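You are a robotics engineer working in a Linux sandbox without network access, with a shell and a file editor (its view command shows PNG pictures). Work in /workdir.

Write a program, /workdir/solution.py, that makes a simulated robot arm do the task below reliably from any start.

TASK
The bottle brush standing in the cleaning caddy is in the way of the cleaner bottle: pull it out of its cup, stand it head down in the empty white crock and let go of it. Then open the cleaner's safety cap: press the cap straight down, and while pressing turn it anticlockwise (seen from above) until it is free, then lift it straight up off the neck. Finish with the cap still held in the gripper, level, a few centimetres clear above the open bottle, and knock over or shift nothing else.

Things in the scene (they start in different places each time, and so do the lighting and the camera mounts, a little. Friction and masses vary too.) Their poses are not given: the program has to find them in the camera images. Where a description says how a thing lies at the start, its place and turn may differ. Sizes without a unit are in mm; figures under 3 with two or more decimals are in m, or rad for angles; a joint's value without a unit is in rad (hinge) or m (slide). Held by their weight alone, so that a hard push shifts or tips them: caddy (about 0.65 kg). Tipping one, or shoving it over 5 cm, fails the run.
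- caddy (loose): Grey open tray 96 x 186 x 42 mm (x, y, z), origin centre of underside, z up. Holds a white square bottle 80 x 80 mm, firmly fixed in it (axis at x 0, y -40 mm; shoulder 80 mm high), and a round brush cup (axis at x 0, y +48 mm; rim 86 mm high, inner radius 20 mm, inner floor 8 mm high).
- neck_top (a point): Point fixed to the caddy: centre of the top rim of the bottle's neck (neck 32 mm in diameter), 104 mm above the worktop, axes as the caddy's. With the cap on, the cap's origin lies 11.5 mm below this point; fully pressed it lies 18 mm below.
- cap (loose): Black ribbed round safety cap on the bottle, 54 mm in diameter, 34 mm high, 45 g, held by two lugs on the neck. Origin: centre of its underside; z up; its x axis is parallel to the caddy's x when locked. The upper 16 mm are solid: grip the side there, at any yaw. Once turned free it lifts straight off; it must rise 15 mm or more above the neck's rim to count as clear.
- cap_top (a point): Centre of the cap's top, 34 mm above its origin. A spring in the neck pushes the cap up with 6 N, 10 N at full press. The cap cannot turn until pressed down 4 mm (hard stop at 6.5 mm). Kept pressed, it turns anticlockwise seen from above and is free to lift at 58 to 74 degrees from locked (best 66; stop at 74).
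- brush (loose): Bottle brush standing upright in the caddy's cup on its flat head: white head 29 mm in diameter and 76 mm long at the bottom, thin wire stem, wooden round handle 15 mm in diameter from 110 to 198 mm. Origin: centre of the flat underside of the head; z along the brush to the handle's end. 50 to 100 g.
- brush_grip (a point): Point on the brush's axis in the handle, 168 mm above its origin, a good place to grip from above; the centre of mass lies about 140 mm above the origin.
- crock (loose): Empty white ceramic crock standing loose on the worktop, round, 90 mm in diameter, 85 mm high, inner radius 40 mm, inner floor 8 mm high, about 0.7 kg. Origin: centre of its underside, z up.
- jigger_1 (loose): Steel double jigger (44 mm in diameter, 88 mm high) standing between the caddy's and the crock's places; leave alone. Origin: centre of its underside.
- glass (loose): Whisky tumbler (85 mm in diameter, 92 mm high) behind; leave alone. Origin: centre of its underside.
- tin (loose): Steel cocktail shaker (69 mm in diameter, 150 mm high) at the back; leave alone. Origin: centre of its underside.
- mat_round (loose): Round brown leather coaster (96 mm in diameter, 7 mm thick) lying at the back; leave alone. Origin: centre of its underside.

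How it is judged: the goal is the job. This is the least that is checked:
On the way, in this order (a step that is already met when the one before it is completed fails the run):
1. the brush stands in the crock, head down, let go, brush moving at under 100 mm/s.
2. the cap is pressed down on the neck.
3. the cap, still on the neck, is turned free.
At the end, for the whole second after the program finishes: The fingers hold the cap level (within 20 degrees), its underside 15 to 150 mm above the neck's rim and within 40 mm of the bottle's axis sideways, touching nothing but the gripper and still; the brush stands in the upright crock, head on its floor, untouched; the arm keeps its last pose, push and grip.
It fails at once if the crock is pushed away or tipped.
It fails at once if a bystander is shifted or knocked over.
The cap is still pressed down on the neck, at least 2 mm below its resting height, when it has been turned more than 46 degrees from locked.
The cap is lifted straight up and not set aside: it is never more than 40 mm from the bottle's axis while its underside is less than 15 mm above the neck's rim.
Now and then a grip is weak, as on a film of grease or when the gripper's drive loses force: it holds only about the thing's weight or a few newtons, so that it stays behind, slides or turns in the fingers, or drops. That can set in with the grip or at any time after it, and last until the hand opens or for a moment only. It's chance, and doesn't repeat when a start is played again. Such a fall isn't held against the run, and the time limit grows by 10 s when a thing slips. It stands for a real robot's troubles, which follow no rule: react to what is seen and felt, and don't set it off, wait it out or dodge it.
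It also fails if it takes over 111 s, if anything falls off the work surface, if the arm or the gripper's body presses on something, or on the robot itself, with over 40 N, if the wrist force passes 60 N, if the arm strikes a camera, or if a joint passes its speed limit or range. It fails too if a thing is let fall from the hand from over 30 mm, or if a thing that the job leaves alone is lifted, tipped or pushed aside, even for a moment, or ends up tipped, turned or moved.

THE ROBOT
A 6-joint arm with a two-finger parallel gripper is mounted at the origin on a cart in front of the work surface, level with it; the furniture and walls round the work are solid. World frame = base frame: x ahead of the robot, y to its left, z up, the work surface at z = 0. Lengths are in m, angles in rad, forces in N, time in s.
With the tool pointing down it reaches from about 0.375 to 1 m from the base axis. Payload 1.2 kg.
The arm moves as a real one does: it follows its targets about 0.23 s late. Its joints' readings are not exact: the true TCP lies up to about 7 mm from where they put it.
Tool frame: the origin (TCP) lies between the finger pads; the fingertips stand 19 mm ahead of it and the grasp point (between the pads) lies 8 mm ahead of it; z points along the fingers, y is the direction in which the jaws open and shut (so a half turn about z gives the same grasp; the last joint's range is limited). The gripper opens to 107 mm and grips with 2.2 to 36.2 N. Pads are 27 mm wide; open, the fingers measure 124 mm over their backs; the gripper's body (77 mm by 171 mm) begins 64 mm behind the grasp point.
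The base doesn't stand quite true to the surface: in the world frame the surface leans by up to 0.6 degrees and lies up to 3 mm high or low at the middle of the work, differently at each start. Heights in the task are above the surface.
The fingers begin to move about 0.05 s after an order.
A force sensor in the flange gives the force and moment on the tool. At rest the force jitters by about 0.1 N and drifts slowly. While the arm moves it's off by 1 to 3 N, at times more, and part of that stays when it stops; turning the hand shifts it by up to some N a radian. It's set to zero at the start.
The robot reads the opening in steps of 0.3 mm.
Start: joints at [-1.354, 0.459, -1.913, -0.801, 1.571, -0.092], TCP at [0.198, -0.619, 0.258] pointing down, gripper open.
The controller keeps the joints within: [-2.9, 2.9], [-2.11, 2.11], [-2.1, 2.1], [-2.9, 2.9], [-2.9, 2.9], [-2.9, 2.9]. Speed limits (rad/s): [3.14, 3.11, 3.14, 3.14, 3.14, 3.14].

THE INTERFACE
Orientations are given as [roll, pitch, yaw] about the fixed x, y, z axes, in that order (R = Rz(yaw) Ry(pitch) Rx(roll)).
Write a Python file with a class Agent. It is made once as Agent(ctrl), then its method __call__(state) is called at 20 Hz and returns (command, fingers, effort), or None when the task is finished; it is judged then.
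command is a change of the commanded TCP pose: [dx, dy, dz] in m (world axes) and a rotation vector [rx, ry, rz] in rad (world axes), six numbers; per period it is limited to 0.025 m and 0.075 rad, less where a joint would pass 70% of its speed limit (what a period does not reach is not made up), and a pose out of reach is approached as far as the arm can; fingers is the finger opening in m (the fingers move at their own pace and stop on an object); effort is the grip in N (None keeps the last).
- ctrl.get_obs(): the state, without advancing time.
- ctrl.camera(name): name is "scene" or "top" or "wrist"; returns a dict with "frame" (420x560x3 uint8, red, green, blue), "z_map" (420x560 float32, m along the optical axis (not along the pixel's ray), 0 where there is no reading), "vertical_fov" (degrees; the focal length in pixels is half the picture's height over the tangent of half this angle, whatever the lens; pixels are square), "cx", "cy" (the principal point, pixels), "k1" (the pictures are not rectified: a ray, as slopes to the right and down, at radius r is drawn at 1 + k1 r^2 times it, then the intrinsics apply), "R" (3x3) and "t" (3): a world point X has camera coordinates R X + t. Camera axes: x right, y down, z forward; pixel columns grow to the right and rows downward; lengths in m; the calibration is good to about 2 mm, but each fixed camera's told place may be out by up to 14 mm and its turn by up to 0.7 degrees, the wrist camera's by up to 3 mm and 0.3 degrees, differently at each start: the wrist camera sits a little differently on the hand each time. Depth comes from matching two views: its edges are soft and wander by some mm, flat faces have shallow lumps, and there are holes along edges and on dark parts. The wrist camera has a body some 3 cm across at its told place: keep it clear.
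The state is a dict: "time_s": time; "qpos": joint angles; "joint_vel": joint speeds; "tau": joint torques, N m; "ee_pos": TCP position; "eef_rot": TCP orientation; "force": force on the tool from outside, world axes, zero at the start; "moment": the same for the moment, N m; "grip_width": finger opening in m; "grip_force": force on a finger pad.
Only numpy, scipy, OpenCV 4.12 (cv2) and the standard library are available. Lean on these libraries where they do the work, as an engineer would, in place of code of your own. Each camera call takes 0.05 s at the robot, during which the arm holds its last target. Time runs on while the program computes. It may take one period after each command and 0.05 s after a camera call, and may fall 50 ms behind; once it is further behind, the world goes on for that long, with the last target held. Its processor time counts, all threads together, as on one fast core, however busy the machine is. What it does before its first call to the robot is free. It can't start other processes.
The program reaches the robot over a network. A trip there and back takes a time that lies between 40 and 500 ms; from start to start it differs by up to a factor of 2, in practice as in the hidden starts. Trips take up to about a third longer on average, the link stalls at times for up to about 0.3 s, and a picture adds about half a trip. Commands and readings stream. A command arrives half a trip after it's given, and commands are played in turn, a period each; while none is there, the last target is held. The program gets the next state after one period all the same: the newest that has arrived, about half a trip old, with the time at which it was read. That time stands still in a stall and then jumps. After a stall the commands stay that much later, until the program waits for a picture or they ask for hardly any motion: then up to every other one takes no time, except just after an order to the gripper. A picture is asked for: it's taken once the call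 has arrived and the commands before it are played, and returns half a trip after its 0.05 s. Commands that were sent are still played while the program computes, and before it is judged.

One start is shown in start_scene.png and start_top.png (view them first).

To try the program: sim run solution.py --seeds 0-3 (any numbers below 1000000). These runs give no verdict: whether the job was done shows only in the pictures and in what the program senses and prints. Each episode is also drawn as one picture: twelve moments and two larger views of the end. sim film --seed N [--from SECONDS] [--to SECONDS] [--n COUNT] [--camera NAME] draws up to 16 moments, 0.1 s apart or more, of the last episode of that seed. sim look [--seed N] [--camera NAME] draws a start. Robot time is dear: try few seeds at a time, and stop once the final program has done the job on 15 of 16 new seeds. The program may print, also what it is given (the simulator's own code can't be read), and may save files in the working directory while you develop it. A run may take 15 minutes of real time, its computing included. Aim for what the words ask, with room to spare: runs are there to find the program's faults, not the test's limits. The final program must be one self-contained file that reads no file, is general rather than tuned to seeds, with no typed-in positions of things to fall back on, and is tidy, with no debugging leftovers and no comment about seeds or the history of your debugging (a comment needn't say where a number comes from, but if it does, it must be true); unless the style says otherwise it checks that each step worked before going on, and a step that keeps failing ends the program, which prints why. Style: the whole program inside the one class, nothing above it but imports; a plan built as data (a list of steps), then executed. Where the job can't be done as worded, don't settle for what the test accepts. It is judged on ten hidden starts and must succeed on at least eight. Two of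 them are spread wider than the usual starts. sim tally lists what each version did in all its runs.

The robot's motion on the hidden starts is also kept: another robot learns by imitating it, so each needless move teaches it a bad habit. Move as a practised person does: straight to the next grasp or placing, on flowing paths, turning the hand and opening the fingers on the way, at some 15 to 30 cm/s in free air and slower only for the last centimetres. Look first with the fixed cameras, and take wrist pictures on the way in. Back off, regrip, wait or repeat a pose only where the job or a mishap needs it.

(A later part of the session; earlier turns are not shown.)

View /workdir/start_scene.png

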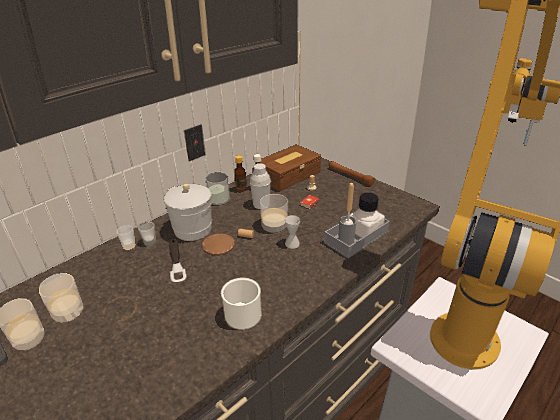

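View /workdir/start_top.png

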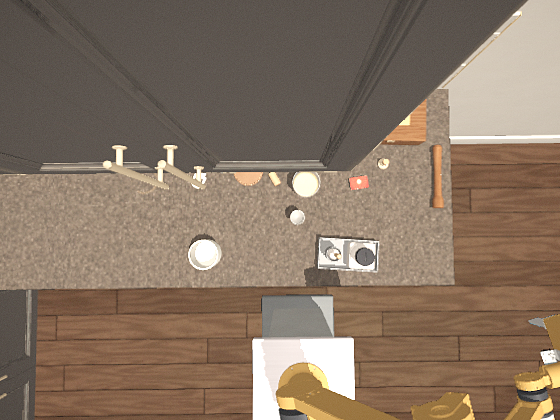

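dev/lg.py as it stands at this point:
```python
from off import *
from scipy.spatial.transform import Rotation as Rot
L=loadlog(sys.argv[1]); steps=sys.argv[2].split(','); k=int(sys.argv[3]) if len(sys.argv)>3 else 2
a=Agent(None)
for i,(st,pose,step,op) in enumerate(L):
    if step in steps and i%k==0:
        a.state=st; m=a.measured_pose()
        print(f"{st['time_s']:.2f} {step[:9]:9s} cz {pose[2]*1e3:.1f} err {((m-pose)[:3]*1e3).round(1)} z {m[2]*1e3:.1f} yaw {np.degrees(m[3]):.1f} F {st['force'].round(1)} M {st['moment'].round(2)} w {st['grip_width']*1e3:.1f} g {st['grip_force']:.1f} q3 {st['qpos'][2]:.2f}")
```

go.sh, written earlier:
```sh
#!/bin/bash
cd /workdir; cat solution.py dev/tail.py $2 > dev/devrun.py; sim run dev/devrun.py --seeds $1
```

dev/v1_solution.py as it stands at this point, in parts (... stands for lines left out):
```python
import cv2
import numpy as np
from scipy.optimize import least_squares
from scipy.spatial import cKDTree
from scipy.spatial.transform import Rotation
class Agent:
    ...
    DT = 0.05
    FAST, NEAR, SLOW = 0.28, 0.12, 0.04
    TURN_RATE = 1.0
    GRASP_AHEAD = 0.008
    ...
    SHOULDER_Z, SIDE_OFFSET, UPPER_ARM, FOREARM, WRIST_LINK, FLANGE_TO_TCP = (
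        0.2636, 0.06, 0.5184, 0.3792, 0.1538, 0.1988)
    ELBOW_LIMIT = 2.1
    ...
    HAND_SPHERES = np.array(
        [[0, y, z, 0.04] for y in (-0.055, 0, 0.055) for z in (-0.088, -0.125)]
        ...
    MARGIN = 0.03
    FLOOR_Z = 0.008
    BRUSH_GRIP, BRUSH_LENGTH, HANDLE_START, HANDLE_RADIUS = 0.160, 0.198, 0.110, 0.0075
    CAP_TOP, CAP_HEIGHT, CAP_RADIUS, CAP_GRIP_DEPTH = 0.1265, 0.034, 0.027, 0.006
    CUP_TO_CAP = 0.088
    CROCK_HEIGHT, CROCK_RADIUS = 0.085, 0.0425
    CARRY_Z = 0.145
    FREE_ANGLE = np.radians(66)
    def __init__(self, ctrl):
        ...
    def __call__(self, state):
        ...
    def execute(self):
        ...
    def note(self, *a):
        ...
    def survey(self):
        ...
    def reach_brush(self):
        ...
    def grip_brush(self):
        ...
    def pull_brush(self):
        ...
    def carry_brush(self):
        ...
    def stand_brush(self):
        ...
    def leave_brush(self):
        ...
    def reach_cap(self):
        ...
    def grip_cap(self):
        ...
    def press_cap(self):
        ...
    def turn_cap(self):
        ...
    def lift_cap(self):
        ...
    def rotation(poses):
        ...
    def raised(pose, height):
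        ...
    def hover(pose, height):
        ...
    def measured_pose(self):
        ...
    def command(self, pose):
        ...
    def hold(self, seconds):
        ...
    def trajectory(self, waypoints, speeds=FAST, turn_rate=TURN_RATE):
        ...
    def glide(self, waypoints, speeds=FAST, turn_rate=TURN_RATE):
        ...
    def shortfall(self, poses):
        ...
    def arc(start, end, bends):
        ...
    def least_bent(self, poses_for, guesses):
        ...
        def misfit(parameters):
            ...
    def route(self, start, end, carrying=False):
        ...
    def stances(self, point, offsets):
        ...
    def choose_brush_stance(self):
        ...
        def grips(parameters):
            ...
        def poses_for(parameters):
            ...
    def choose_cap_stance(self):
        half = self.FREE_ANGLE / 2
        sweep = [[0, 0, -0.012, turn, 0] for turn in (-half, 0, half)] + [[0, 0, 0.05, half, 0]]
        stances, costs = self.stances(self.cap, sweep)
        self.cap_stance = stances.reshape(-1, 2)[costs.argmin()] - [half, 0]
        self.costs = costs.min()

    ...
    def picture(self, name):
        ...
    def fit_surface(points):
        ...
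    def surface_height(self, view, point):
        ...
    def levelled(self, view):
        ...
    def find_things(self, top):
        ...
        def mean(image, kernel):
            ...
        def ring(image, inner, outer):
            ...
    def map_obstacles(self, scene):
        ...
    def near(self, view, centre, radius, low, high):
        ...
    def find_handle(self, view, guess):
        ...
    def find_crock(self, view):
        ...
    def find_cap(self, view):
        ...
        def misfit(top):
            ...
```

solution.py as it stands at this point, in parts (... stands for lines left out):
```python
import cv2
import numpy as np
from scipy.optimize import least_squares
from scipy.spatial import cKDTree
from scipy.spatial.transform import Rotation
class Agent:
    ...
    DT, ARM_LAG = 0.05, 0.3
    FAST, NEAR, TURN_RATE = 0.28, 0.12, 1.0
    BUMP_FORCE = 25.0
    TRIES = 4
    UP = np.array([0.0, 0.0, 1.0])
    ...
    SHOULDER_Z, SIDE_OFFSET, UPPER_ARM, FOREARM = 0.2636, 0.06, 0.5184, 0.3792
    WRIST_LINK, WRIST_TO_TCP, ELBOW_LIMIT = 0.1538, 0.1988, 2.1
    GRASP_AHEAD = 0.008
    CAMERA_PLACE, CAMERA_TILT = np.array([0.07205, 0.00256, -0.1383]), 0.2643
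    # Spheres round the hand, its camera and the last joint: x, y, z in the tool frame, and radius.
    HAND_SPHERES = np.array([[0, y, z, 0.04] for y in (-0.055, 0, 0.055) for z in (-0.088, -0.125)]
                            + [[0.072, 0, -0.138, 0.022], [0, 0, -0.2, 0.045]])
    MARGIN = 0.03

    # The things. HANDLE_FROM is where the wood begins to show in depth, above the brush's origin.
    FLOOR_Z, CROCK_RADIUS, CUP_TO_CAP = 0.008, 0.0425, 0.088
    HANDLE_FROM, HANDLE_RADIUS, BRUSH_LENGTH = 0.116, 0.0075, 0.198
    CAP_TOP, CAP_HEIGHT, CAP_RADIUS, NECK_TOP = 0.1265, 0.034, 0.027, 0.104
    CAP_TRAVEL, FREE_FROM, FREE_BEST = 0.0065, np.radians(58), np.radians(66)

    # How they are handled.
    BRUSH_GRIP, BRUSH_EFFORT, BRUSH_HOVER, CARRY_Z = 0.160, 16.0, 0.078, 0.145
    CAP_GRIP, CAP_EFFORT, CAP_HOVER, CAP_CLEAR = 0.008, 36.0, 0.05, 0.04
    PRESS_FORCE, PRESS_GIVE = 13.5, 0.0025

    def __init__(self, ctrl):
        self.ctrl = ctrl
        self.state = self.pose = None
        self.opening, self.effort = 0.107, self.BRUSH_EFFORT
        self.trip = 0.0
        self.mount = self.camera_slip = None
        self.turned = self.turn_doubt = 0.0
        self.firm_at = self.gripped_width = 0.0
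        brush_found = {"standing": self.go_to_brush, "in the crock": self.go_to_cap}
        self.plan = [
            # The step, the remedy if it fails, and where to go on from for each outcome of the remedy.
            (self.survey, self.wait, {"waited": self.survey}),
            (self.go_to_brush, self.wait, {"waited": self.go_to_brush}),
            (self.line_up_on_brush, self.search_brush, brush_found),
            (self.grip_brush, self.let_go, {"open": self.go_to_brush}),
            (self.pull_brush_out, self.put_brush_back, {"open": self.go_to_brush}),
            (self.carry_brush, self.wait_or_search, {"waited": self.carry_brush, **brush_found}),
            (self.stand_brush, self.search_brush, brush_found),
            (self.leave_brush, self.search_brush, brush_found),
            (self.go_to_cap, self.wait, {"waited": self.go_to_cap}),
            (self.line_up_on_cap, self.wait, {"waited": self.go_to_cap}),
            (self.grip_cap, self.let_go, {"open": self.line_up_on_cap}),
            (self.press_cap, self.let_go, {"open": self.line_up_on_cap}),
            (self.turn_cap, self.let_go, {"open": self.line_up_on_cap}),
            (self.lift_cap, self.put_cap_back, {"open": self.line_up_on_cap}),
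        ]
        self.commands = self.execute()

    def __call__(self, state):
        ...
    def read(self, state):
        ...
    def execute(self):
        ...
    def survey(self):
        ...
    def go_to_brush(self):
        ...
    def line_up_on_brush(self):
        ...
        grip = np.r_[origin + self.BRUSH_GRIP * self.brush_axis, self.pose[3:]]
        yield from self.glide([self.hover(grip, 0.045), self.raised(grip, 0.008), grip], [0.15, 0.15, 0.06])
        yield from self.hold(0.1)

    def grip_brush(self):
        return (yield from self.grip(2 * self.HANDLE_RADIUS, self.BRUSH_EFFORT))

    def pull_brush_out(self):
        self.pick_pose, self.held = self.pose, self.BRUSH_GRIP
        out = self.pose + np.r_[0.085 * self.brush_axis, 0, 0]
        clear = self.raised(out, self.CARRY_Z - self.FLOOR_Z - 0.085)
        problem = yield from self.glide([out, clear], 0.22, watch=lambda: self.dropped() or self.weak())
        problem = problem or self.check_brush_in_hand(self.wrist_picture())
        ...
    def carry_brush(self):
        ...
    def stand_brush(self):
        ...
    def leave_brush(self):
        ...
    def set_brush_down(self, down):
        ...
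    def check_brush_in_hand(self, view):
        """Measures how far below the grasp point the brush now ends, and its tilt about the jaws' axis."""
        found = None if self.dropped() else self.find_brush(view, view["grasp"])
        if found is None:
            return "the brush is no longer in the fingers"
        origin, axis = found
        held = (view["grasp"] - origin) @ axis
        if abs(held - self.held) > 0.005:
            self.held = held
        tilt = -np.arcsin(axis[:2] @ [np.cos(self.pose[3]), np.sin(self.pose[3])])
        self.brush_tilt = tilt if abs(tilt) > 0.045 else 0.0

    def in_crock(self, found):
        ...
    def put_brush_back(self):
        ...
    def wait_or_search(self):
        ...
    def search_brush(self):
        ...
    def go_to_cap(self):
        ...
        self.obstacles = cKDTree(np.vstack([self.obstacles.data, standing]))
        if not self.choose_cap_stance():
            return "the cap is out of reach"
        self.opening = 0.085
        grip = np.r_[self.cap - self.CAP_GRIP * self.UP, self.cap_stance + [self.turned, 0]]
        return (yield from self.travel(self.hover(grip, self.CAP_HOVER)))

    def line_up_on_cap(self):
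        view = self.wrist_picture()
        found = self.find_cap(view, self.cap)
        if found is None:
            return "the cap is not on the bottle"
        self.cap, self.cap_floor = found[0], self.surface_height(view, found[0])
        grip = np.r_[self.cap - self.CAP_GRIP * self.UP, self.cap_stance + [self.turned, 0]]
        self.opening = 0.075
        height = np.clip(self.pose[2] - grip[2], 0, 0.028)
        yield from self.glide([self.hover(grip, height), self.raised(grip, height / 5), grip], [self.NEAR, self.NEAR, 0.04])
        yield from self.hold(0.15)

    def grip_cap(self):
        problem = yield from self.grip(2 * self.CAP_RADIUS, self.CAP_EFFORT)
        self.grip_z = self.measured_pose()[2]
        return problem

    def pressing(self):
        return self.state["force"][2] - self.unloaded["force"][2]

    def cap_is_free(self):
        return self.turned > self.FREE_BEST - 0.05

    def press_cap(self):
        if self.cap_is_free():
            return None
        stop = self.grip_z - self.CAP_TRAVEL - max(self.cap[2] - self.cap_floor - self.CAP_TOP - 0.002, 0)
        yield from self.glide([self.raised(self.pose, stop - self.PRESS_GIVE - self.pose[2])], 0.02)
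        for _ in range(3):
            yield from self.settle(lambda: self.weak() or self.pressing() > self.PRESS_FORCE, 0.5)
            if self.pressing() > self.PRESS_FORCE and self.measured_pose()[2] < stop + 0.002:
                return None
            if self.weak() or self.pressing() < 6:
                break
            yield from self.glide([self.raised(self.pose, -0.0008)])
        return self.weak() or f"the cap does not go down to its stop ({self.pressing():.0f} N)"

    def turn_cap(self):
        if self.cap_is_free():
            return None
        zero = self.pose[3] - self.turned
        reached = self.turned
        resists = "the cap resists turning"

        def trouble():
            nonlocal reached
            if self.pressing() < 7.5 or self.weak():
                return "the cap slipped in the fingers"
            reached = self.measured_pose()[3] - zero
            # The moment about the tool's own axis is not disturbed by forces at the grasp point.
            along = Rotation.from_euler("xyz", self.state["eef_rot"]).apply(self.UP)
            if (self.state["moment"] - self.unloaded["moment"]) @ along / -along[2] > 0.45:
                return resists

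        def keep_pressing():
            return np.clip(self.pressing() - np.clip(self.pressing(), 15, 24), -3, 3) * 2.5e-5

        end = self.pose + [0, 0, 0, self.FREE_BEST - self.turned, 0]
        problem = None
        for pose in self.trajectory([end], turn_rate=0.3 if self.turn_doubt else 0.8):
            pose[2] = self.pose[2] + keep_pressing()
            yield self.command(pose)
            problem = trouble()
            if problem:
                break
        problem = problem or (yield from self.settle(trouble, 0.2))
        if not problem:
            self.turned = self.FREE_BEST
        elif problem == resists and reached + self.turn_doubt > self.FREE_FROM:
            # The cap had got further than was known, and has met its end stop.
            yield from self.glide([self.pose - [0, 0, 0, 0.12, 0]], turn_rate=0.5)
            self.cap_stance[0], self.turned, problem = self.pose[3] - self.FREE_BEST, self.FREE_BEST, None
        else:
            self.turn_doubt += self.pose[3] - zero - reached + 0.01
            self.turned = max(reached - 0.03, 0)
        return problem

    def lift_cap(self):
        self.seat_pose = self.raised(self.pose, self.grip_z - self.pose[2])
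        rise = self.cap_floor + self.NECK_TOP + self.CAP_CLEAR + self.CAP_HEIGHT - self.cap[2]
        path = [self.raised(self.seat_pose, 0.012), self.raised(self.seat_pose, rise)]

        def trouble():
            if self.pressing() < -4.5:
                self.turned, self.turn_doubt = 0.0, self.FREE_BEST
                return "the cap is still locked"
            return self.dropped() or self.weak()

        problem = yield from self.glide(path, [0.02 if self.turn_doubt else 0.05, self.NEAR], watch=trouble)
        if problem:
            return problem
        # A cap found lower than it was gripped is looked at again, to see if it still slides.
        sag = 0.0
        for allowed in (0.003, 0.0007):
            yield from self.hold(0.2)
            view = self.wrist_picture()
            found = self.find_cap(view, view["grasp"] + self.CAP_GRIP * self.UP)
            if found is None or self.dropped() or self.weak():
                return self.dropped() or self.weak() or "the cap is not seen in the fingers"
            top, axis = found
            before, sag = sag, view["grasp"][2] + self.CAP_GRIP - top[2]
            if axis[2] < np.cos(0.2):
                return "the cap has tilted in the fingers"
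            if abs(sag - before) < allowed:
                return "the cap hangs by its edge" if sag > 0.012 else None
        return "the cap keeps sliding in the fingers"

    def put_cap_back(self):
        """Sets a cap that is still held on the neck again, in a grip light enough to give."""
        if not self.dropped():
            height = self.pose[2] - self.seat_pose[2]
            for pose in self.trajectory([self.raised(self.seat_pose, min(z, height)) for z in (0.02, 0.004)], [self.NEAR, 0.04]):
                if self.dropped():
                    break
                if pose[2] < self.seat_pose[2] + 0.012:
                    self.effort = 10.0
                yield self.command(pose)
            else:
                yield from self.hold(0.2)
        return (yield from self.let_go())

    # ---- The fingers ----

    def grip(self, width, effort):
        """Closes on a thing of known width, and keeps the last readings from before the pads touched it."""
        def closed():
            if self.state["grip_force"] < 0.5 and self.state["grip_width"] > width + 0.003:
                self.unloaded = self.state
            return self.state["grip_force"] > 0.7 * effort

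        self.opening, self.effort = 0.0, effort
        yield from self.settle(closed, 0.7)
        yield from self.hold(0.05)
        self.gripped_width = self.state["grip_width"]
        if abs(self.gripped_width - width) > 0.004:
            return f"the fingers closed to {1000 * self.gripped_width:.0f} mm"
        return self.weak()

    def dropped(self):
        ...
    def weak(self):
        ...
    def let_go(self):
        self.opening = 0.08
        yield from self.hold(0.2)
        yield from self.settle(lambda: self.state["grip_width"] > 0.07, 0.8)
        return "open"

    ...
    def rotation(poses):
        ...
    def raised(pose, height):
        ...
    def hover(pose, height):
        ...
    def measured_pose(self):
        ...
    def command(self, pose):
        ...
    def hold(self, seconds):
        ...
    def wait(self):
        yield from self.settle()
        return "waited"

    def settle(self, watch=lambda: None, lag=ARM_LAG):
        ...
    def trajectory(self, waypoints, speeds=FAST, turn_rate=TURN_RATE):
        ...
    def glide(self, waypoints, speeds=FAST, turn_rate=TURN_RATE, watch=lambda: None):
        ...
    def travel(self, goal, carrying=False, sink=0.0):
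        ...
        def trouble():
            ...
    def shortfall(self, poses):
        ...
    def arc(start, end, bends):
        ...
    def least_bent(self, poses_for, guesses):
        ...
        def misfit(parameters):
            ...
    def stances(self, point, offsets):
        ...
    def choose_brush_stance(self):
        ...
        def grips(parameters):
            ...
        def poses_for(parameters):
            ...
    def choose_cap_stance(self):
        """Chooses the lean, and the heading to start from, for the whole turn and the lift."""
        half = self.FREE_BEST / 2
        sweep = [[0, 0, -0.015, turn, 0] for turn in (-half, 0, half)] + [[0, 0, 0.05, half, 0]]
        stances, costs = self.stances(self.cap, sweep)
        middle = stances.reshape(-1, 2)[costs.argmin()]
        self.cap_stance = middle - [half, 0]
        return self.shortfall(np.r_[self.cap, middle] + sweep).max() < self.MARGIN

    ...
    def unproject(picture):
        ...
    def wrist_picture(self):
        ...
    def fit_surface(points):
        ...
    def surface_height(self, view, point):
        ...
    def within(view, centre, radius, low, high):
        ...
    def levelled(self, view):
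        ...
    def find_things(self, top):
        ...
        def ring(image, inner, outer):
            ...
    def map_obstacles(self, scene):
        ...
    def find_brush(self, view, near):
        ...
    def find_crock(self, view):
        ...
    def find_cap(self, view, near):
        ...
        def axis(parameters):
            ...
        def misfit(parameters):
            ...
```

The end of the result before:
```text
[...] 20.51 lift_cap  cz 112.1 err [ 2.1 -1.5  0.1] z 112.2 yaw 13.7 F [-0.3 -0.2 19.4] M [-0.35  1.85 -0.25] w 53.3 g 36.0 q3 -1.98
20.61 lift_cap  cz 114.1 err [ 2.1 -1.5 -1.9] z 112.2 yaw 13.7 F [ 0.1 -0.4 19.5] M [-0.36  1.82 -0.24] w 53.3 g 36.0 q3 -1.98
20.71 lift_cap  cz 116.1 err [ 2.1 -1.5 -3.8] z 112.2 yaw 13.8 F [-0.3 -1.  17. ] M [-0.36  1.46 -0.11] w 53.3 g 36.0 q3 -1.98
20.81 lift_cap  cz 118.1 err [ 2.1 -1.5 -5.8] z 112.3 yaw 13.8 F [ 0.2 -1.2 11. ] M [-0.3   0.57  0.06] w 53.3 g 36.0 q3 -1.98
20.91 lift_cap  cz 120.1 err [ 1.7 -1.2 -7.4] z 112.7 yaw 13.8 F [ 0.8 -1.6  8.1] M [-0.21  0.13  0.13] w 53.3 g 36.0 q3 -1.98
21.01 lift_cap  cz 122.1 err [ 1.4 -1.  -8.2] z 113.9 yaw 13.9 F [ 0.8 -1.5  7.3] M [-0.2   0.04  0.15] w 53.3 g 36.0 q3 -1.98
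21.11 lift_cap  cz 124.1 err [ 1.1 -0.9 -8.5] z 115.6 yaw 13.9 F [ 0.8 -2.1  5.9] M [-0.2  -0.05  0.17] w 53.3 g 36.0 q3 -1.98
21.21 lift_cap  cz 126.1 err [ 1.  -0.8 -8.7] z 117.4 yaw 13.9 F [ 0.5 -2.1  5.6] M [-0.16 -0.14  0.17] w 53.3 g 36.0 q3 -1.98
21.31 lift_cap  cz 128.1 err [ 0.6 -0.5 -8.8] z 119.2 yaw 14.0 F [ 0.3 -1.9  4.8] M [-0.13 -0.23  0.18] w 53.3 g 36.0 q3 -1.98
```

```bash
cd /workdir; python3 - <<'E'
s=open('solution.py').read()
def rep(a,b,n=1):
    global s
    assert s.count(a)==n,(a,s.count(a)); s=s.replace(a,b)
def between(a,b,new):
    global s
    i=s.index(a); j=s.index(b,i); s=s[:i]+new+s[j:]
between("    def line_up_on_cap","    # ---- The fingers",'''    def line_up_on_cap(self):
        found = self.find_cap(self.wrist_picture(), self.cap)
        if found is None or np.linalg.norm((found[0] - self.cap)[:2]) > 0.04:
            return "the cap is not on the bottle"
        self.cap = found[0]
        if self.locked_top is None:
            self.locked_top = self.cap[2]
        grip = np.r_[self.cap - self.CAP_GRIP * self.UP, self.cap_stance + [self.turned, 0]]
        self.opening = 0.075
        height = np.clip(self.pose[2] - grip[2], 0, 0.028)
        path = [self.hover(grip, height), self.raised(grip, height / 5), grip]
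        yield from self.glide(path, [self.NEAR, self.NEAR, 0.04])
        yield from self.hold(0.2)

    def grip_cap(self):
        problem = yield from self.grip(2 * self.CAP_RADIUS, self.CAP_EFFORT)
        self.locked_z = self.measured_pose()[2] + self.locked_top - self.cap[2]
        return problem

    def cap_at(self, height):
        """The pose that holds the gripped cap this far above where it rested when locked."""
        return self.raised(self.pose, self.locked_z + height - self.pose[2])

    def cap_height(self):
        return self.measured_pose()[2] - self.locked_z

    def pressing(self):
        return self.state["force"][2] - self.unloaded

    def press_cap(self):
        if self.turned == self.FREE_ANGLE:
            return None
        yield from self.glide([self.cap_at(-self.CAP_TRAVEL - self.PRESS_GIVE)], 0.02)
        for _ in range(3):
            if (yield from self.settle(lambda: self.weak() or self.pressing() > self.PRESS_FORCE, 0.5)):
                break
            if self.pressing() < 6:
                break
            yield from self.glide([self.raised(self.pose, -0.0008)])
        if self.pressing() < self.PRESS_FORCE or self.cap_height() > -self.CAP_UNLOCKS:
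            return self.weak() or f"the cap does not go down to its stop ({self.pressing():.0f} N)"

    def turn_cap(self):
        if self.turned == self.FREE_ANGLE:
            return None

        def slipped():
            return self.weak() or ("the cap slipped in the fingers" if self.pressing() < 7.5 else None)

        end = self.pose + [0, 0, 0, self.FREE_ANGLE - self.turned, 0]
        problem = None
        for pose in self.trajectory([end], turn_rate=0.8):
            excess = self.pressing() - np.clip(self.pressing(), *self.TURN_FORCES)
            pose[2] = self.pose[2] + 2.5e-5 * np.clip(excess, -3, 6)
            yield self.command(pose)
            problem = slipped()
            if problem:
                break
        problem = problem or (yield from self.settle(slipped, 0.2))
        # After a slip the cap has turned at most as far as the hand. Assuming so never drives it
        # into its end stop, and if it is short of free that is felt when it is lifted.
        self.turned = min(self.pose[3] - self.cap_stance[0], self.FREE_ANGLE) if problem else self.FREE_ANGLE
        self.turn_in_doubt |= bool(problem)
        return problem

    def lift_cap(self):
        def trouble():
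            # A free cap is pushed up by the spring; a locked one holds the hand down.
            if self.pressing() < (-2.5 if self.cap_height() < 0.001 else -6):
                self.turned, self.turn_in_doubt = self.FREE_ANGLE - self.FREE_WINDOW, True
                return "the cap is still locked"
            return self.dropped() or self.weak()

        if self.turn_in_doubt and self.cap_height() < 0:
            yield from self.glide([self.cap_at(0.0)], 0.03)
            problem = yield from self.settle(trouble, 0.5)
            if problem:
                return problem
        clear = self.NECK_TOP + self.CAP_CLEAR + self.CAP_HEIGHT - self.CAP_TOP
        path = [self.cap_at(0.012), self.cap_at(clear)]
        return (yield from self.glide(path, [0.05, self.NEAR], watch=trouble))

    def check_cap_held(self):
        """A cap found lower than it was gripped is looked at again, to see if it still slides."""
        sag = 0.0
        for allowed in (0.003, 0.0007):
            yield from self.hold(0.2)
            view = self.wrist_picture()
            found = self.find_cap(view, view["grasp"] + self.CAP_GRIP * self.UP)
            if found is None or self.dropped() or self.weak():
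                return self.dropped() or self.weak() or "the cap is not seen in the fingers"
            top, axis = found
            before, sag = sag, view["grasp"][2] + self.locked_top - self.locked_z - top[2]
            if axis[2] < np.cos(0.2):
                return "the cap has tilted in the fingers"
            if abs(sag - before) < allowed:
                return "the cap hangs by its edge" if sag > 0.012 else None
        return "the cap keeps sliding in the fingers"

    def put_cap_back(self):
        """Lets the spring take the cap before the fingers open, in a grip light enough to give."""
        seat = self.cap_at(0.005 if self.turned == self.FREE_ANGLE else -0.003)
        for pose in self.trajectory([self.raised(seat, np.clip(self.pose[2] - seat[2], 0, 0.015)), seat], [self.NEAR, 0.04]):
            if self.dropped():
                break
            if pose[2] < seat[2] + 0.008:
                self.effort = 10.0
            yield self.command(pose)
        else:
            yield from self.hold(0.2)
        return (yield from self.let_go())

''')
rep('''            (self.lift_cap, self.put_cap_back, {"open": self.line_up_on_cap}),
''','''            (self.lift_cap, self.put_cap_back, {"open": self.line_up_on_cap}),
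            (self.check_cap_held, self.put_cap_back, {"open": self.line_up_on_cap}),
''')
rep("self.unloaded = self.state\n",'self.unloaded = self.state["force"][2]\n')
rep("and keeps the last readings from before the pads touched it","and keeps the last force read before the pads touched it")
rep("    CAP_TRAVEL, FREE_FROM, FREE_BEST = 0.0065, np.radians(58), np.radians(66)","    CAP_UNLOCKS, CAP_TRAVEL, FREE_ANGLE, FREE_WINDOW = 0.004, 0.0065, np.radians(66), np.radians(14)")
rep("self.FREE_BEST / 2","self.FREE_ANGLE / 2")
rep("PRESS_FORCE, PRESS_GIVE = 13.5, 0.0025","PRESS_FORCE, PRESS_GIVE, TURN_FORCES = 13.5, 0.0025, (15.0, 24.0)")
rep("        self.mount = self.camera_slip = None\n        self.turned = self.turn_doubt = 0.0\n","        self.mount = self.camera_slip = self.locked_top = None\n        self.turned, self.turn_in_doubt = 0.0, False\n")
rep("0.116, 0.0075","0.1135, 0.0075")
rep("abs(tilt) > 0.045","abs(tilt) > 0.06")
rep('''        yield from self.settle(lambda: self.state["grip_width"] > 0.07, 0.8)
''','''        yield from self.settle()
''')
rep("TRIES = 4","TRIES = 5")
open('solution.py','w').write(s)
E
cat > dev/injA.py <<'E'
    def inject(s,r):
        t=s.state['time_s']-getattr(s,'t_step',0); d=s.__dict__.setdefault('done',{})
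        if s.step=='turn_cap' and d.setdefault('t',s.t_step)==s.t_step and t>0.6: return r[0],r[1],2.2
        if s.step=='lift_cap' and s.pose[2]>s.locked_z+.028 and d.setdefault('n',s.nlog)+6>s.nlog: return r[0],0.06,r[2]
        return r
E
cat > dev/injB.py <<'E'
    def inject(s,r):
        # brush slides in the pull; the grip opens late in the turn
        t=s.state['time_s']-getattr(s,'t_step',0); d=s.__dict__.setdefault('done',{})
        if s.step=='pull_brush_out' and t>.4 and d.setdefault('n',s.nlog)+2>s.nlog: return r[0],0.016,r[2]
        if s.step=='turn_cap' and d.setdefault('t',s.t_step)==s.t_step and t>1.1: return r[0],0.056,r[2]
        return r
E
dev/go.sh 20 dev/injA.py; dev/go.sh 21 dev/injB.py
```

```text
seed 20: ran (37.31 s, 0.11 s of it while the program computed)
  peaks (forces smoothed over 0.04 s; joint_speed as a share of its limit): {'wrist_N': 38.98, 'joint_speed': 0.22}
  printed:
    tag 3755
    18.5 s, turn_cap: the cap slipped in the fingers
    25.0 s, lift_cap: the cap is still locked
    32.0 s, check_cap_held: the fingers are empty
    35.9 s, done: the brush stands in the crock and the cap is held clear.
    go_to_brush@0.0 line_up_on_brush@4.2 grip_brush@5.6 pull_brush_out@6.1 carry_brush@7.0 stand_brush@9.8 leave_brush@11.7 go_to_cap@12.5 line_up_on_cap@15.0 grip_cap@16.3 press_cap@16.8 turn_cap@17.7 let_go@18.5 line_up_on_cap@19.2 grip_cap@20.0 press_cap@20.4 turn_cap@22.8 lift_cap@24.4 put_cap_back@25.0 line_up_on_cap@26.2 grip_cap@27.1 press_cap@27.6 turn_cap@28.4 lift_cap@29.4 check_cap_held@31.5 put_cap_back@31.7 line_up_on_cap@32.7 grip_cap@34.1 lift_cap@34.5 check_cap_held@35.4 @35.6
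    {'trip': np.float64(0.18893333333333331), 'mount': np.float32(0.00032599643), 'camera_slip': array([0.002, 0.015, 0.   ]), 'held': 0.16, 'brush_tilt': 0.0}
    brush [0.402 0.228 0.012] cap [0.409 0.139 0.132] crock [ 0.54  -0.324  0.009] stances [27. 39.] [-36.  39.] [-14.  55.]
seed 20 drawn, picture: /workdir/pics/film_23_20.png
1 run
seed 21: ran (36.06 s, 0.12 s of it while the program computed)
  peaks (forces smoothed over 0.04 s; joint_speed as a share of its limit): {'wrist_N': 28.91, 'joint_speed': 0.23}
  printed:
    tag 2404
    5.9 s, pull_brush_out: the brush is sliding out of the fingers
    23.5 s, turn_cap: the cap slipped in the fingers
    28.1 s, lift_cap: the cap is still locked
    34.7 s, done: the brush stands in the crock and the cap is held clear.
    go_to_brush@0.0 line_up_on_brush@2.9 grip_brush@4.2 pull_brush_out@4.7 put_brush_back@5.6 go_to_brush@8.4 line_up_on_brush@8.7 grip_brush@10.1 pull_brush_out@10.5 carry_brush@11.5 stand_brush@14.2 leave_brush@15.9 go_to_cap@16.7 line_up_on_cap@19.7 grip_cap@20.9 press_cap@21.3 turn_cap@22.1 let_go@23.5 line_up_on_cap@24.1 grip_cap@24.8 press_cap@25.2 turn_cap@26.6 lift_cap@27.5 put_cap_back@28.1 line_up_on_cap@29.2 grip_cap@30.1 press_cap@30.5 turn_cap@31.2 lift_cap@32.2 check_cap_held@34.2 @34.4
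    {'trip': np.float64(0.1333333333333333), 'mount': np.float32(0.0002454128), 'camera_slip': array([-0.005, -0.012,  0.   ]), 'held': 0.16, 'brush_tilt': 0.0}
    brush [ 0.46  -0.133  0.015] cap [ 0.419 -0.215  0.13 ] crock [0.517 0.41  0.004] stances [-21.  46.] [76. 46.] [-60.  45.]
seed 21 drawn, picture: /workdir/pics/film_24_21.png
1 run
```

```bash
cd /workdir; python3 dev/lg.py 3755 press_cap,turn_cap,lift_cap,put_cap_back 4 | cut -c1-140 | tail -62; python3 dev/lg.py 2404 put_brush_back 4 | cut -c1-140; python3 dev/st.py 2404
```

View /workdir/pics/film_23_20.png

```text
17.34 press_cap cz 113.1 err [ 0.3 -0.1  7.2] z 120.3 yaw -13.8 F [ 0.7 -2.7  9.3] M [0.11 0.46 0.  ] w 53.3 g 36.0 q3 -2.01
17.54 press_cap cz 113.1 err [ 0.3 -0.2  3.9] z 117.0 yaw -13.8 F [ 0.5 -3.  11.3] M [0.13 0.75 0.04] w 53.3 g 36.0 q3 -2.01
17.74 turn_cap  cz 113.1 err [ 0.4 -0.1  2.4] z 115.4 yaw -13.9 F [ 0.8 -4.5 26.1] M [0.44 2.91 0.27] w 53.3 g 36.0 q3 -2.01
17.94 turn_cap  cz 113.1 err [ 0.4 -0.1  2.3] z 115.4 yaw -13.9 F [-0.3 -4.7 26.6] M [0.47 3.17 0.31] w 53.3 g 36.0 q3 -2.01
18.14 turn_cap  cz 113.1 err [ 0.4 -0.1  2.2] z 115.4 yaw -13.3 F [ 0.1 -3.  27.1] M [ 0.61  3.2  -0.05] w 53.3 g 36.0 q3 -2.01
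18.34 turn_cap  cz 113.2 err [ 0.2 -0.1  2.2] z 115.4 yaw -8.7 F [ 0.7 -2.3 27.8] M [ 0.45  3.42 -0.19] w 53.3 g 36.0 q3 -1.99
20.48 press_cap cz 115.5 err [0.2 0.1 0.8] z 116.3 yaw 18.3 F [ 0.4 -1.8  1.6] M [ 0.31 -0.64 -0.16] w 53.3 g 36.0 q3 -1.95
20.68 press_cap cz 112.6 err [0.2 0.  3.7] z 116.3 yaw 18.3 F [ 0.7 -1.7  0.4] M [ 0.38 -0.77 -0.18] w 53.3 g 36.0 q3 -1.95
20.88 press_cap cz 112.5 err [ 0.1 -0.   3.7] z 116.2 yaw 18.3 F [ 0.1 -1.1  4.2] M [ 0.29 -0.25 -0.27] w 53.3 g 36.0 q3 -1.95
21.08 press_cap cz 112.5 err [ 0.1 -0.   2.7] z 115.2 yaw 18.3 F [ 0.2 -1.  10.5] M [-0.04  0.74 -0.29] w 53.3 g 36.0 q3 -1.95
21.28 press_cap cz 112.5 err [ 0.1 -0.   1.9] z 114.5 yaw 18.3 F [-0.1 -1.2 11. ] M [-0.06  0.8  -0.3 ] w 53.3 g 36.0 q3 -1.95
21.48 press_cap cz 112.4 err [ 0.1 -0.   1.9] z 114.3 yaw 18.3 F [ 0.1 -1.  11.3] M [-0.06  0.82 -0.29] w 53.3 g 36.0 q3 -1.95
21.68 press_cap cz 111.7 err [ 0.1 -0.   2.6] z 114.3 yaw 18.3 F [-0.2 -1.2 10.9] M [-0.07  0.8  -0.3 ] w 53.3 g 36.0 q3 -1.95
21.88 press_cap cz 111.7 err [ 0.1 -0.   2.4] z 114.2 yaw 18.3 F [-0.2 -1.  11.5] M [-0.07  0.85 -0.3 ] w 53.3 g 36.0 q3 -1.95
22.08 press_cap cz 111.7 err [ 0.1 -0.1  2. ] z 113.7 yaw 18.3 F [ 0.  -1.5 11.6] M [-0.1   0.86 -0.28] w 53.3 g 36.0 q3 -1.95
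22.28 press_cap cz 111.7 err [ 0.1 -0.   1.9] z 113.6 yaw 18.3 F [-0.4 -1.2 12.2] M [-0.12  0.95 -0.3 ] w 53.3 g 36.0 q3 -1.95
22.48 press_cap cz 111.0 err [ 0.2 -0.1  2.6] z 113.6 yaw 18.3 F [-0.1 -1.3 12.3] M [-0.11  0.95 -0.29] w 53.3 g 36.0 q3 -1.95
22.68 press_cap cz 110.9 err [ 0.1 -0.1  2.7] z 113.6 yaw 18.3 F [-0.4 -1.4 12.2] M [-0.13  0.97 -0.28] w 53.3 g 36.0 q3 -1.95
22.88 turn_cap  cz 110.9 err [ 0.2 -0.1  2.7] z 113.6 yaw 18.3 F [ 0.  -1.1 17.7] M [-0.39  1.74 -0.34] w 53.3 g 36.0 q3 -1.95
23.08 turn_cap  cz 110.9 err [ 0.1 -0.1  2.6] z 113.5 yaw 18.3 F [-0.5 -0.7 18.9] M [-0.46  1.99 -0.37] w 53.3 g 36.0 q3 -1.95
23.28 turn_cap  cz 110.9 err [ 0.2 -0.2  2.7] z 113.6 yaw 18.9 F [-1.2  1.1 19.8] M [-0.28  2.19 -0.8 ] w 53.3 g 36.0 q3 -1.95
23.48 turn_cap  cz 110.9 err [ 0.3 -0.8  2.6] z 113.5 yaw 23.7 F [-0.3  0.2 28.5] M [-1.11  3.26 -0.64] w 53.3 g 36.0 q3 -1.95
23.68 turn_cap  cz 111.1 err [ 0.7 -0.7  2.4] z 113.5 yaw 31.8 F [-0.3  0.8 28.9] M [-1.54  3.08 -0.68] w 53.3 g 36.0 q3 -1.96
23.88 turn_cap  cz 111.3 err [ 0.9 -0.5  2.2] z 113.5 yaw 40.7 F [-1.1  1.2 29.1] M [-1.92  2.82 -0.82] w 53.3 g 36.0 q3 -1.99
24.08 turn_cap  cz 111.3 err [ 0.9 -0.3  2.2] z 113.5 yaw 48.2 F [-0.2  0.2 24.5] M [-1.88  2.02 -0.62] w 53.3 g 36.0 q3 -2.01
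24.28 turn_cap  cz 111.3 err [ 0.9 -0.2  2.2] z 113.5 yaw 51.2 F [-0.4  0.3 23.5] M [-1.72  1.8  -0.68] w 53.3 g 36.0 q3 -2.03
24.48 lift_cap  cz 113.6 err [ 0.9 -0.2 -0.1] z 113.5 yaw 51.9 F [-1.4  1.1 23. ] M [-1.66  1.83 -0.81] w 53.3 g 36.0 q3 -2.03
24.68 lift_cap  cz 119.5 err [ 0.9 -0.2 -6. ] z 113.5 yaw 52.0 F [-1.9  1.2 22.5] M [-1.58  1.75 -0.81] w 53.3 g 36.0 q3 -2.03
24.88 lift_cap  cz 121.5 err [ 0.8 -0.3 -7.5] z 114.1 yaw 52.1 F [ 1.1  0.4 10. ] M [-0.15  0.33 -0.31] w 53.3 g 36.0 q3 -2.03
25.08 put_cap_b cz 120.4 err [-0.3 -0.5 -2.6] z 117.8 yaw 52.2 F [-0.3 -3.3 -2.8] M [ 1.03 -0.6  -0.17] w 53.3 g 36.0 q3 -2.03
25.28 put_cap_b cz 118.5 err [-0.9 -0.7  1.8] z 120.3 yaw 52.3 F [ 0.  -3.6 -2.5] M [ 0.96 -0.57 -0.07] w 53.9 g 10.0 q3 -2.03
25.48 put_cap_b cz 118.5 err [-0.3 -0.6  2.4] z 120.9 yaw 52.2 F [-0.  -4.  -2.4] M [ 0.95 -0.56 -0.06] w 53.9 g 10.0 q3 -2.03
25.68 put_cap_b cz 118.5 err [ 0.8 -0.5  1.4] z 120.0 yaw 52.1 F [ 1.4 -5.4  0.7] M [ 0.36 -0.5   0.28] w 53.9 g 10.0 q3 -2.03
25.88 put_cap_b cz 118.5 err [ 0.7 -0.2  0.8] z 119.3 yaw 52.1 F [ 0.7 -3.7  2. ] M [ 0.39 -0.35 -0.02] w 75.8 g 0.0 q3 -2.03
26.08 put_cap_b cz 118.5 err [ 0.4 -0.3  0.5] z 119.0 yaw 52.1 F [ 0.3 -3.9  2.1] M [ 0.39 -0.33 -0.02] w 80.1 g 0.0 q3 -2.03
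27.62 press_cap cz 121.0 err [ 0.1 -0.2  0.9] z 121.8 yaw 38.3 F [ 0.7 -3.9  1.5] M [ 0.34 -0.57  0.1 ] w 54.2 g 35.5 q3 -1.95
27.82 press_cap cz 117.1 err [ 0.1 -0.2  4.7] z 121.8 yaw 38.2 F [ 1.1 -3.7  1.5] M [ 0.37 -0.59  0.09] w 54.2 g 35.5 q3 -1.95
28.02 press_cap cz 113.3 err [ 0.  -0.2  8.2] z 121.5 yaw 38.2 F [ 0.9 -2.9  6.2] M [ 0.    0.01 -0.03] w 54.2 g 35.6 q3 -1.95
28.22 press_cap cz 112.7 err [-0.1 -0.1  6.6] z 119.2 yaw 38.2 F [-0.8 -2.6 12.2] M [-0.46  1.   -0.29] w 54.2 g 35.7 q3 -1.95
28.42 turn_cap  cz 112.7 err [-0.2  0.   3.8] z 116.4 yaw 38.2 F [-2.3 -0.3 26. ] M [-1.44  2.78 -0.75] w 54.2 g 36.0 q3 -1.95
28.62 turn_cap  cz 113.1 err [-0.3  0.   3.1] z 116.2 yaw 38.2 F [-3.9 -0.4 32.3] M [-2.05  3.71 -0.88] w 54.2 g 36.1 q3 -1.95
28.82 turn_cap  cz 113.7 err [-0.3  0.1  2.2] z 115.9 yaw 39.7 F [-6.5  2.6 40.5] M [-2.54  4.77 -1.68] w 54.2 g 36.5 q3 -1.96
29.02 turn_cap  cz 113.7 err [-0.6  0.8  2. ] z 115.7 yaw 46.0 F [-7.1  4.  37.3] M [-2.46  3.98 -1.81] w 54.2 g 36.5 q3 -1.98
29.22 turn_cap  cz 113.7 err [-0.6  1.1  2.1] z 115.8 yaw 50.6 F [-6.1  3.6 32. ] M [-2.2   3.24 -1.77] w 54.2 g 36.5 q3 -2.00
29.42 lift_cap  cz 113.9 err [-0.1  0.6  1.9] z 115.8 yaw 51.8 F [-5.6  1.9 30.9] M [-2.27  2.89 -1.47] w 54.2 g 36.4 q3 -2.00
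29.62 lift_cap  cz 118.9 err [-0.   0.6 -3.1] z 115.8 yaw 52.1 F [-5.4  2.3 30.4] M [-2.24  2.89 -1.47] w 54.2 g 36.4 q3 -2.00
29.82 lift_cap  cz 121.7 err [ 0.   0.6 -5.8] z 115.9 yaw 52.1 F [-4.6  1.9 24.5] M [-1.54  2.21 -1.33] w 54.2 g 36.2 q3 -2.00
30.02 lift_cap  cz 121.7 err [ 0.1  0.5 -4.1] z 117.5 yaw 52.1 F [-0.4  0.2 10.4] M [-0.01  0.36 -0.48] w 54.2 g 35.8 q3 -2.00
30.22 lift_cap  cz 121.7 err [ 0.2  0.4 -1.1] z 120.6 yaw 52.1 F [ 0.1 -1.   7.6] M [ 0.03  0.2  -0.29] w 54.2 g 35.7 q3 -2.00
30.42 lift_cap  cz 121.7 err [ 0.2  0.4 -0.3] z 121.3 yaw 52.1 F [ 0.1 -0.9  7.7] M [ 0.07  0.12 -0.28] w 54.2 g 35.7 q3 -2.00
30.62 lift_cap  cz 122.1 err [ 0.2  0.4 -0.7] z 121.4 yaw 52.1 F [-0.4 -1.1  7.4] M [ 0.07  0.12 -0.28] w 54.2 g 35.7 q3 -2.00
30.82 lift_cap  cz 129.4 err [ 0.2  0.4 -7.9] z 121.5 yaw 52.1 F [ 0.4 -1.2  7.4] M [ 0.1   0.12 -0.27] w 54.2 g 35.7 q3 -2.00
31.02 lift_cap  cz 147.0 err [  0.2   0.4 -25. ] z 122.0 yaw 52.1 F [ 0.8 -1.1  6.8] M [ 0.15  0.06 -0.25] w 54.2 g 35.7 q3 -2.00
31.22 lift_cap  cz 168.3 err [ -0.4  -0.2 -41.2] z 127.1 yaw 52.2 F [ 1.1 -2.4  0.1] M [ 0.75 -0.55 -0.1 ] w 54.2 g 35.6 q3 -2.00
31.42 lift_cap  cz 173.2 err [ -0.5  -0.5 -31.2] z 142.0 yaw 52.3 F [-0.1 -4.1  2.3] M [ 0.41 -0.35 -0.02] w 59.1 g 0.0 q3 -1.99
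32.15 put_cap_b cz 173.2 err [ 0.  -0.4 -0.2] z 173.0 yaw 52.2 F [ 0.2 -4.1  2. ] M [ 0.4  -0.33 -0.04] w 0.3 g 0.0 q3 -1.97
32.35 put_cap_b cz 173.2 err [ 0.1 -0.4  0.1] z 173.3 yaw 52.2 F [ 0.1 -3.8  1.4] M [ 0.41 -0.35 -0.01] w 16.6 g 0.0 q3 -1.97
32.55 put_cap_b cz 173.2 err [ 0.1 -0.4  0.2] z 173.3 yaw 52.2 F [-0.  -3.8  2. ] M [ 0.41 -0.34 -0.03] w 57.9 g 0.0 q3 -1.97
34.68 lift_cap  cz 127.2 err [ 0.2 -0.2 -2.4] z 124.9 yaw 52.2 F [-0.2 -2.9  6.2] M [ 0.05  0.03 -0.15] w 53.3 g 36.0 q3 -2.02
34.88 lift_cap  cz 141.1 err [  0.2  -0.2 -16.4] z 124.7 yaw 52.2 F [ 0.2 -2.8  6.5] M [ 0.06  0.03 -0.14] w 53.3 g 36.0 q3 -2.02
35.08 lift_cap  cz 163.8 err [ -0.2  -0.4 -37.9] z 125.9 yaw 52.2 F [ 1.6 -3.1  1.7] M [ 0.66 -0.62  0.05] w 53.3 g 36.0 q3 -2.02
35.28 lift_cap  cz 173.5 err [ -0.6  -0.6 -36.3] z 137.2 yaw 52.3 F [ 0.2 -4.2  1.2] M [ 0.47 -0.39 -0.01] w 53.3 g 36.0 q3 -2.01
5.62 put_brush cz 311.2 err [  0.8  -0.6 -41.2] z 270.0 yaw -20.9 F [-1.1  1.2 -0.8] M [-0.21 -0.59  0.06] w 13.6 g 16.0 q3 -1.76
6.09 put_brush cz 294.2 err [-0.  -0.3 15.9] z 310.1 yaw -20.9 F [-1.6  0.9 -0.3] M [-0.22 -0.59  0.05] w 13.6 g 16.0 q3 -1.71
6.29 put_brush cz 255.6 err [ 0.2 -0.4 54.7] z 310.2 yaw -20.9 F [-1.9  0.5  0.2] M [-0.21 -0.57  0.05] w 13.6 g 16.0 q3 -1.71
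6.49 put_brush cz 226.1 err [ 0.4 -0.5 66.6] z 292.7 yaw -20.9 F [-1.8  0.7  1. ] M [-0.19 -0.57  0.05] w 13.6 g 16.0 q3 -1.73
6.69 put_brush cz 218.5 err [ 0.4 -0.5 40.1] z 258.6 yaw -20.9 F [-1.9  0.2  0.8] M [-0.2  -0.62  0.05] w 13.6 g 16.0 q3 -1.78
6.89 put_brush cz 214.0 err [-0.1 -0.3 18. ] z 232.0 yaw -20.9 F [-1.1  1.4 -0.3] M [-0.21 -0.63  0.04] w 13.6 g 16.0 q3 -1.81
7.09 put_brush cz 213.6 err [ 0.2 -0.3  7.7] z 221.3 yaw -20.9 F [-1.7  0.8 -0.1] M [-0.2  -0.58  0.03] w 13.6 g 16.0 q3 -1.83
7.29 put_brush cz 213.6 err [ 0.1 -0.3  2.6] z 216.2 yaw -20.9 F [-0.7  0.6 -0.2] M [-0.21 -0.6   0.03] w 13.6 g 16.0 q3 -1.83
7.49 put_brush cz 213.6 err [ 0.1 -0.3  1.2] z 214.7 yaw -20.9 F [-0.9  0.5  0.2] M [-0.18 -0.58  0.03] w 13.6 g 16.0 q3 -1.83
7.69 put_brush cz 211.6 err [ 0.2 -0.4  3.1] z 214.7 yaw -20.9 F [-1.3  0.6  3.5] M [-0.05 -0.24  0.03] w 13.6 g 16.0 q3 -1.83
7.89 put_brush cz 211.6 err [ 0.4 -0.5  3. ] z 214.6 yaw -20.9 F [-1.3  0.7 10. ] M [0.3  0.64 0.03] w 13.6 g 16.0 q3 -1.83
8.09 put_brush cz 211.6 err [-0.2 -0.2  0.8] z 212.4 yaw -20.9 F [-1.6  1.   0.7] M [-0.15 -0.5   0.03] w 38.2 g 0.0 q3 -1.84
8.29 put_brush cz 211.6 err [-0.  -0.3  0.4] z 212.0 yaw -20.9 F [-1.3  0.8  1.1] M [-0.15 -0.51  0.04] w 76.4 g 0.0 q3 -1.84
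2404 press 13.6..28.4 tq -0.27..0.62 lift min -1.8 brushgrip min 0.0 setdown 7.8 q3 -2.028 stalls 0 turn 13.7 brush [1. 0. 8.] 0.5
```

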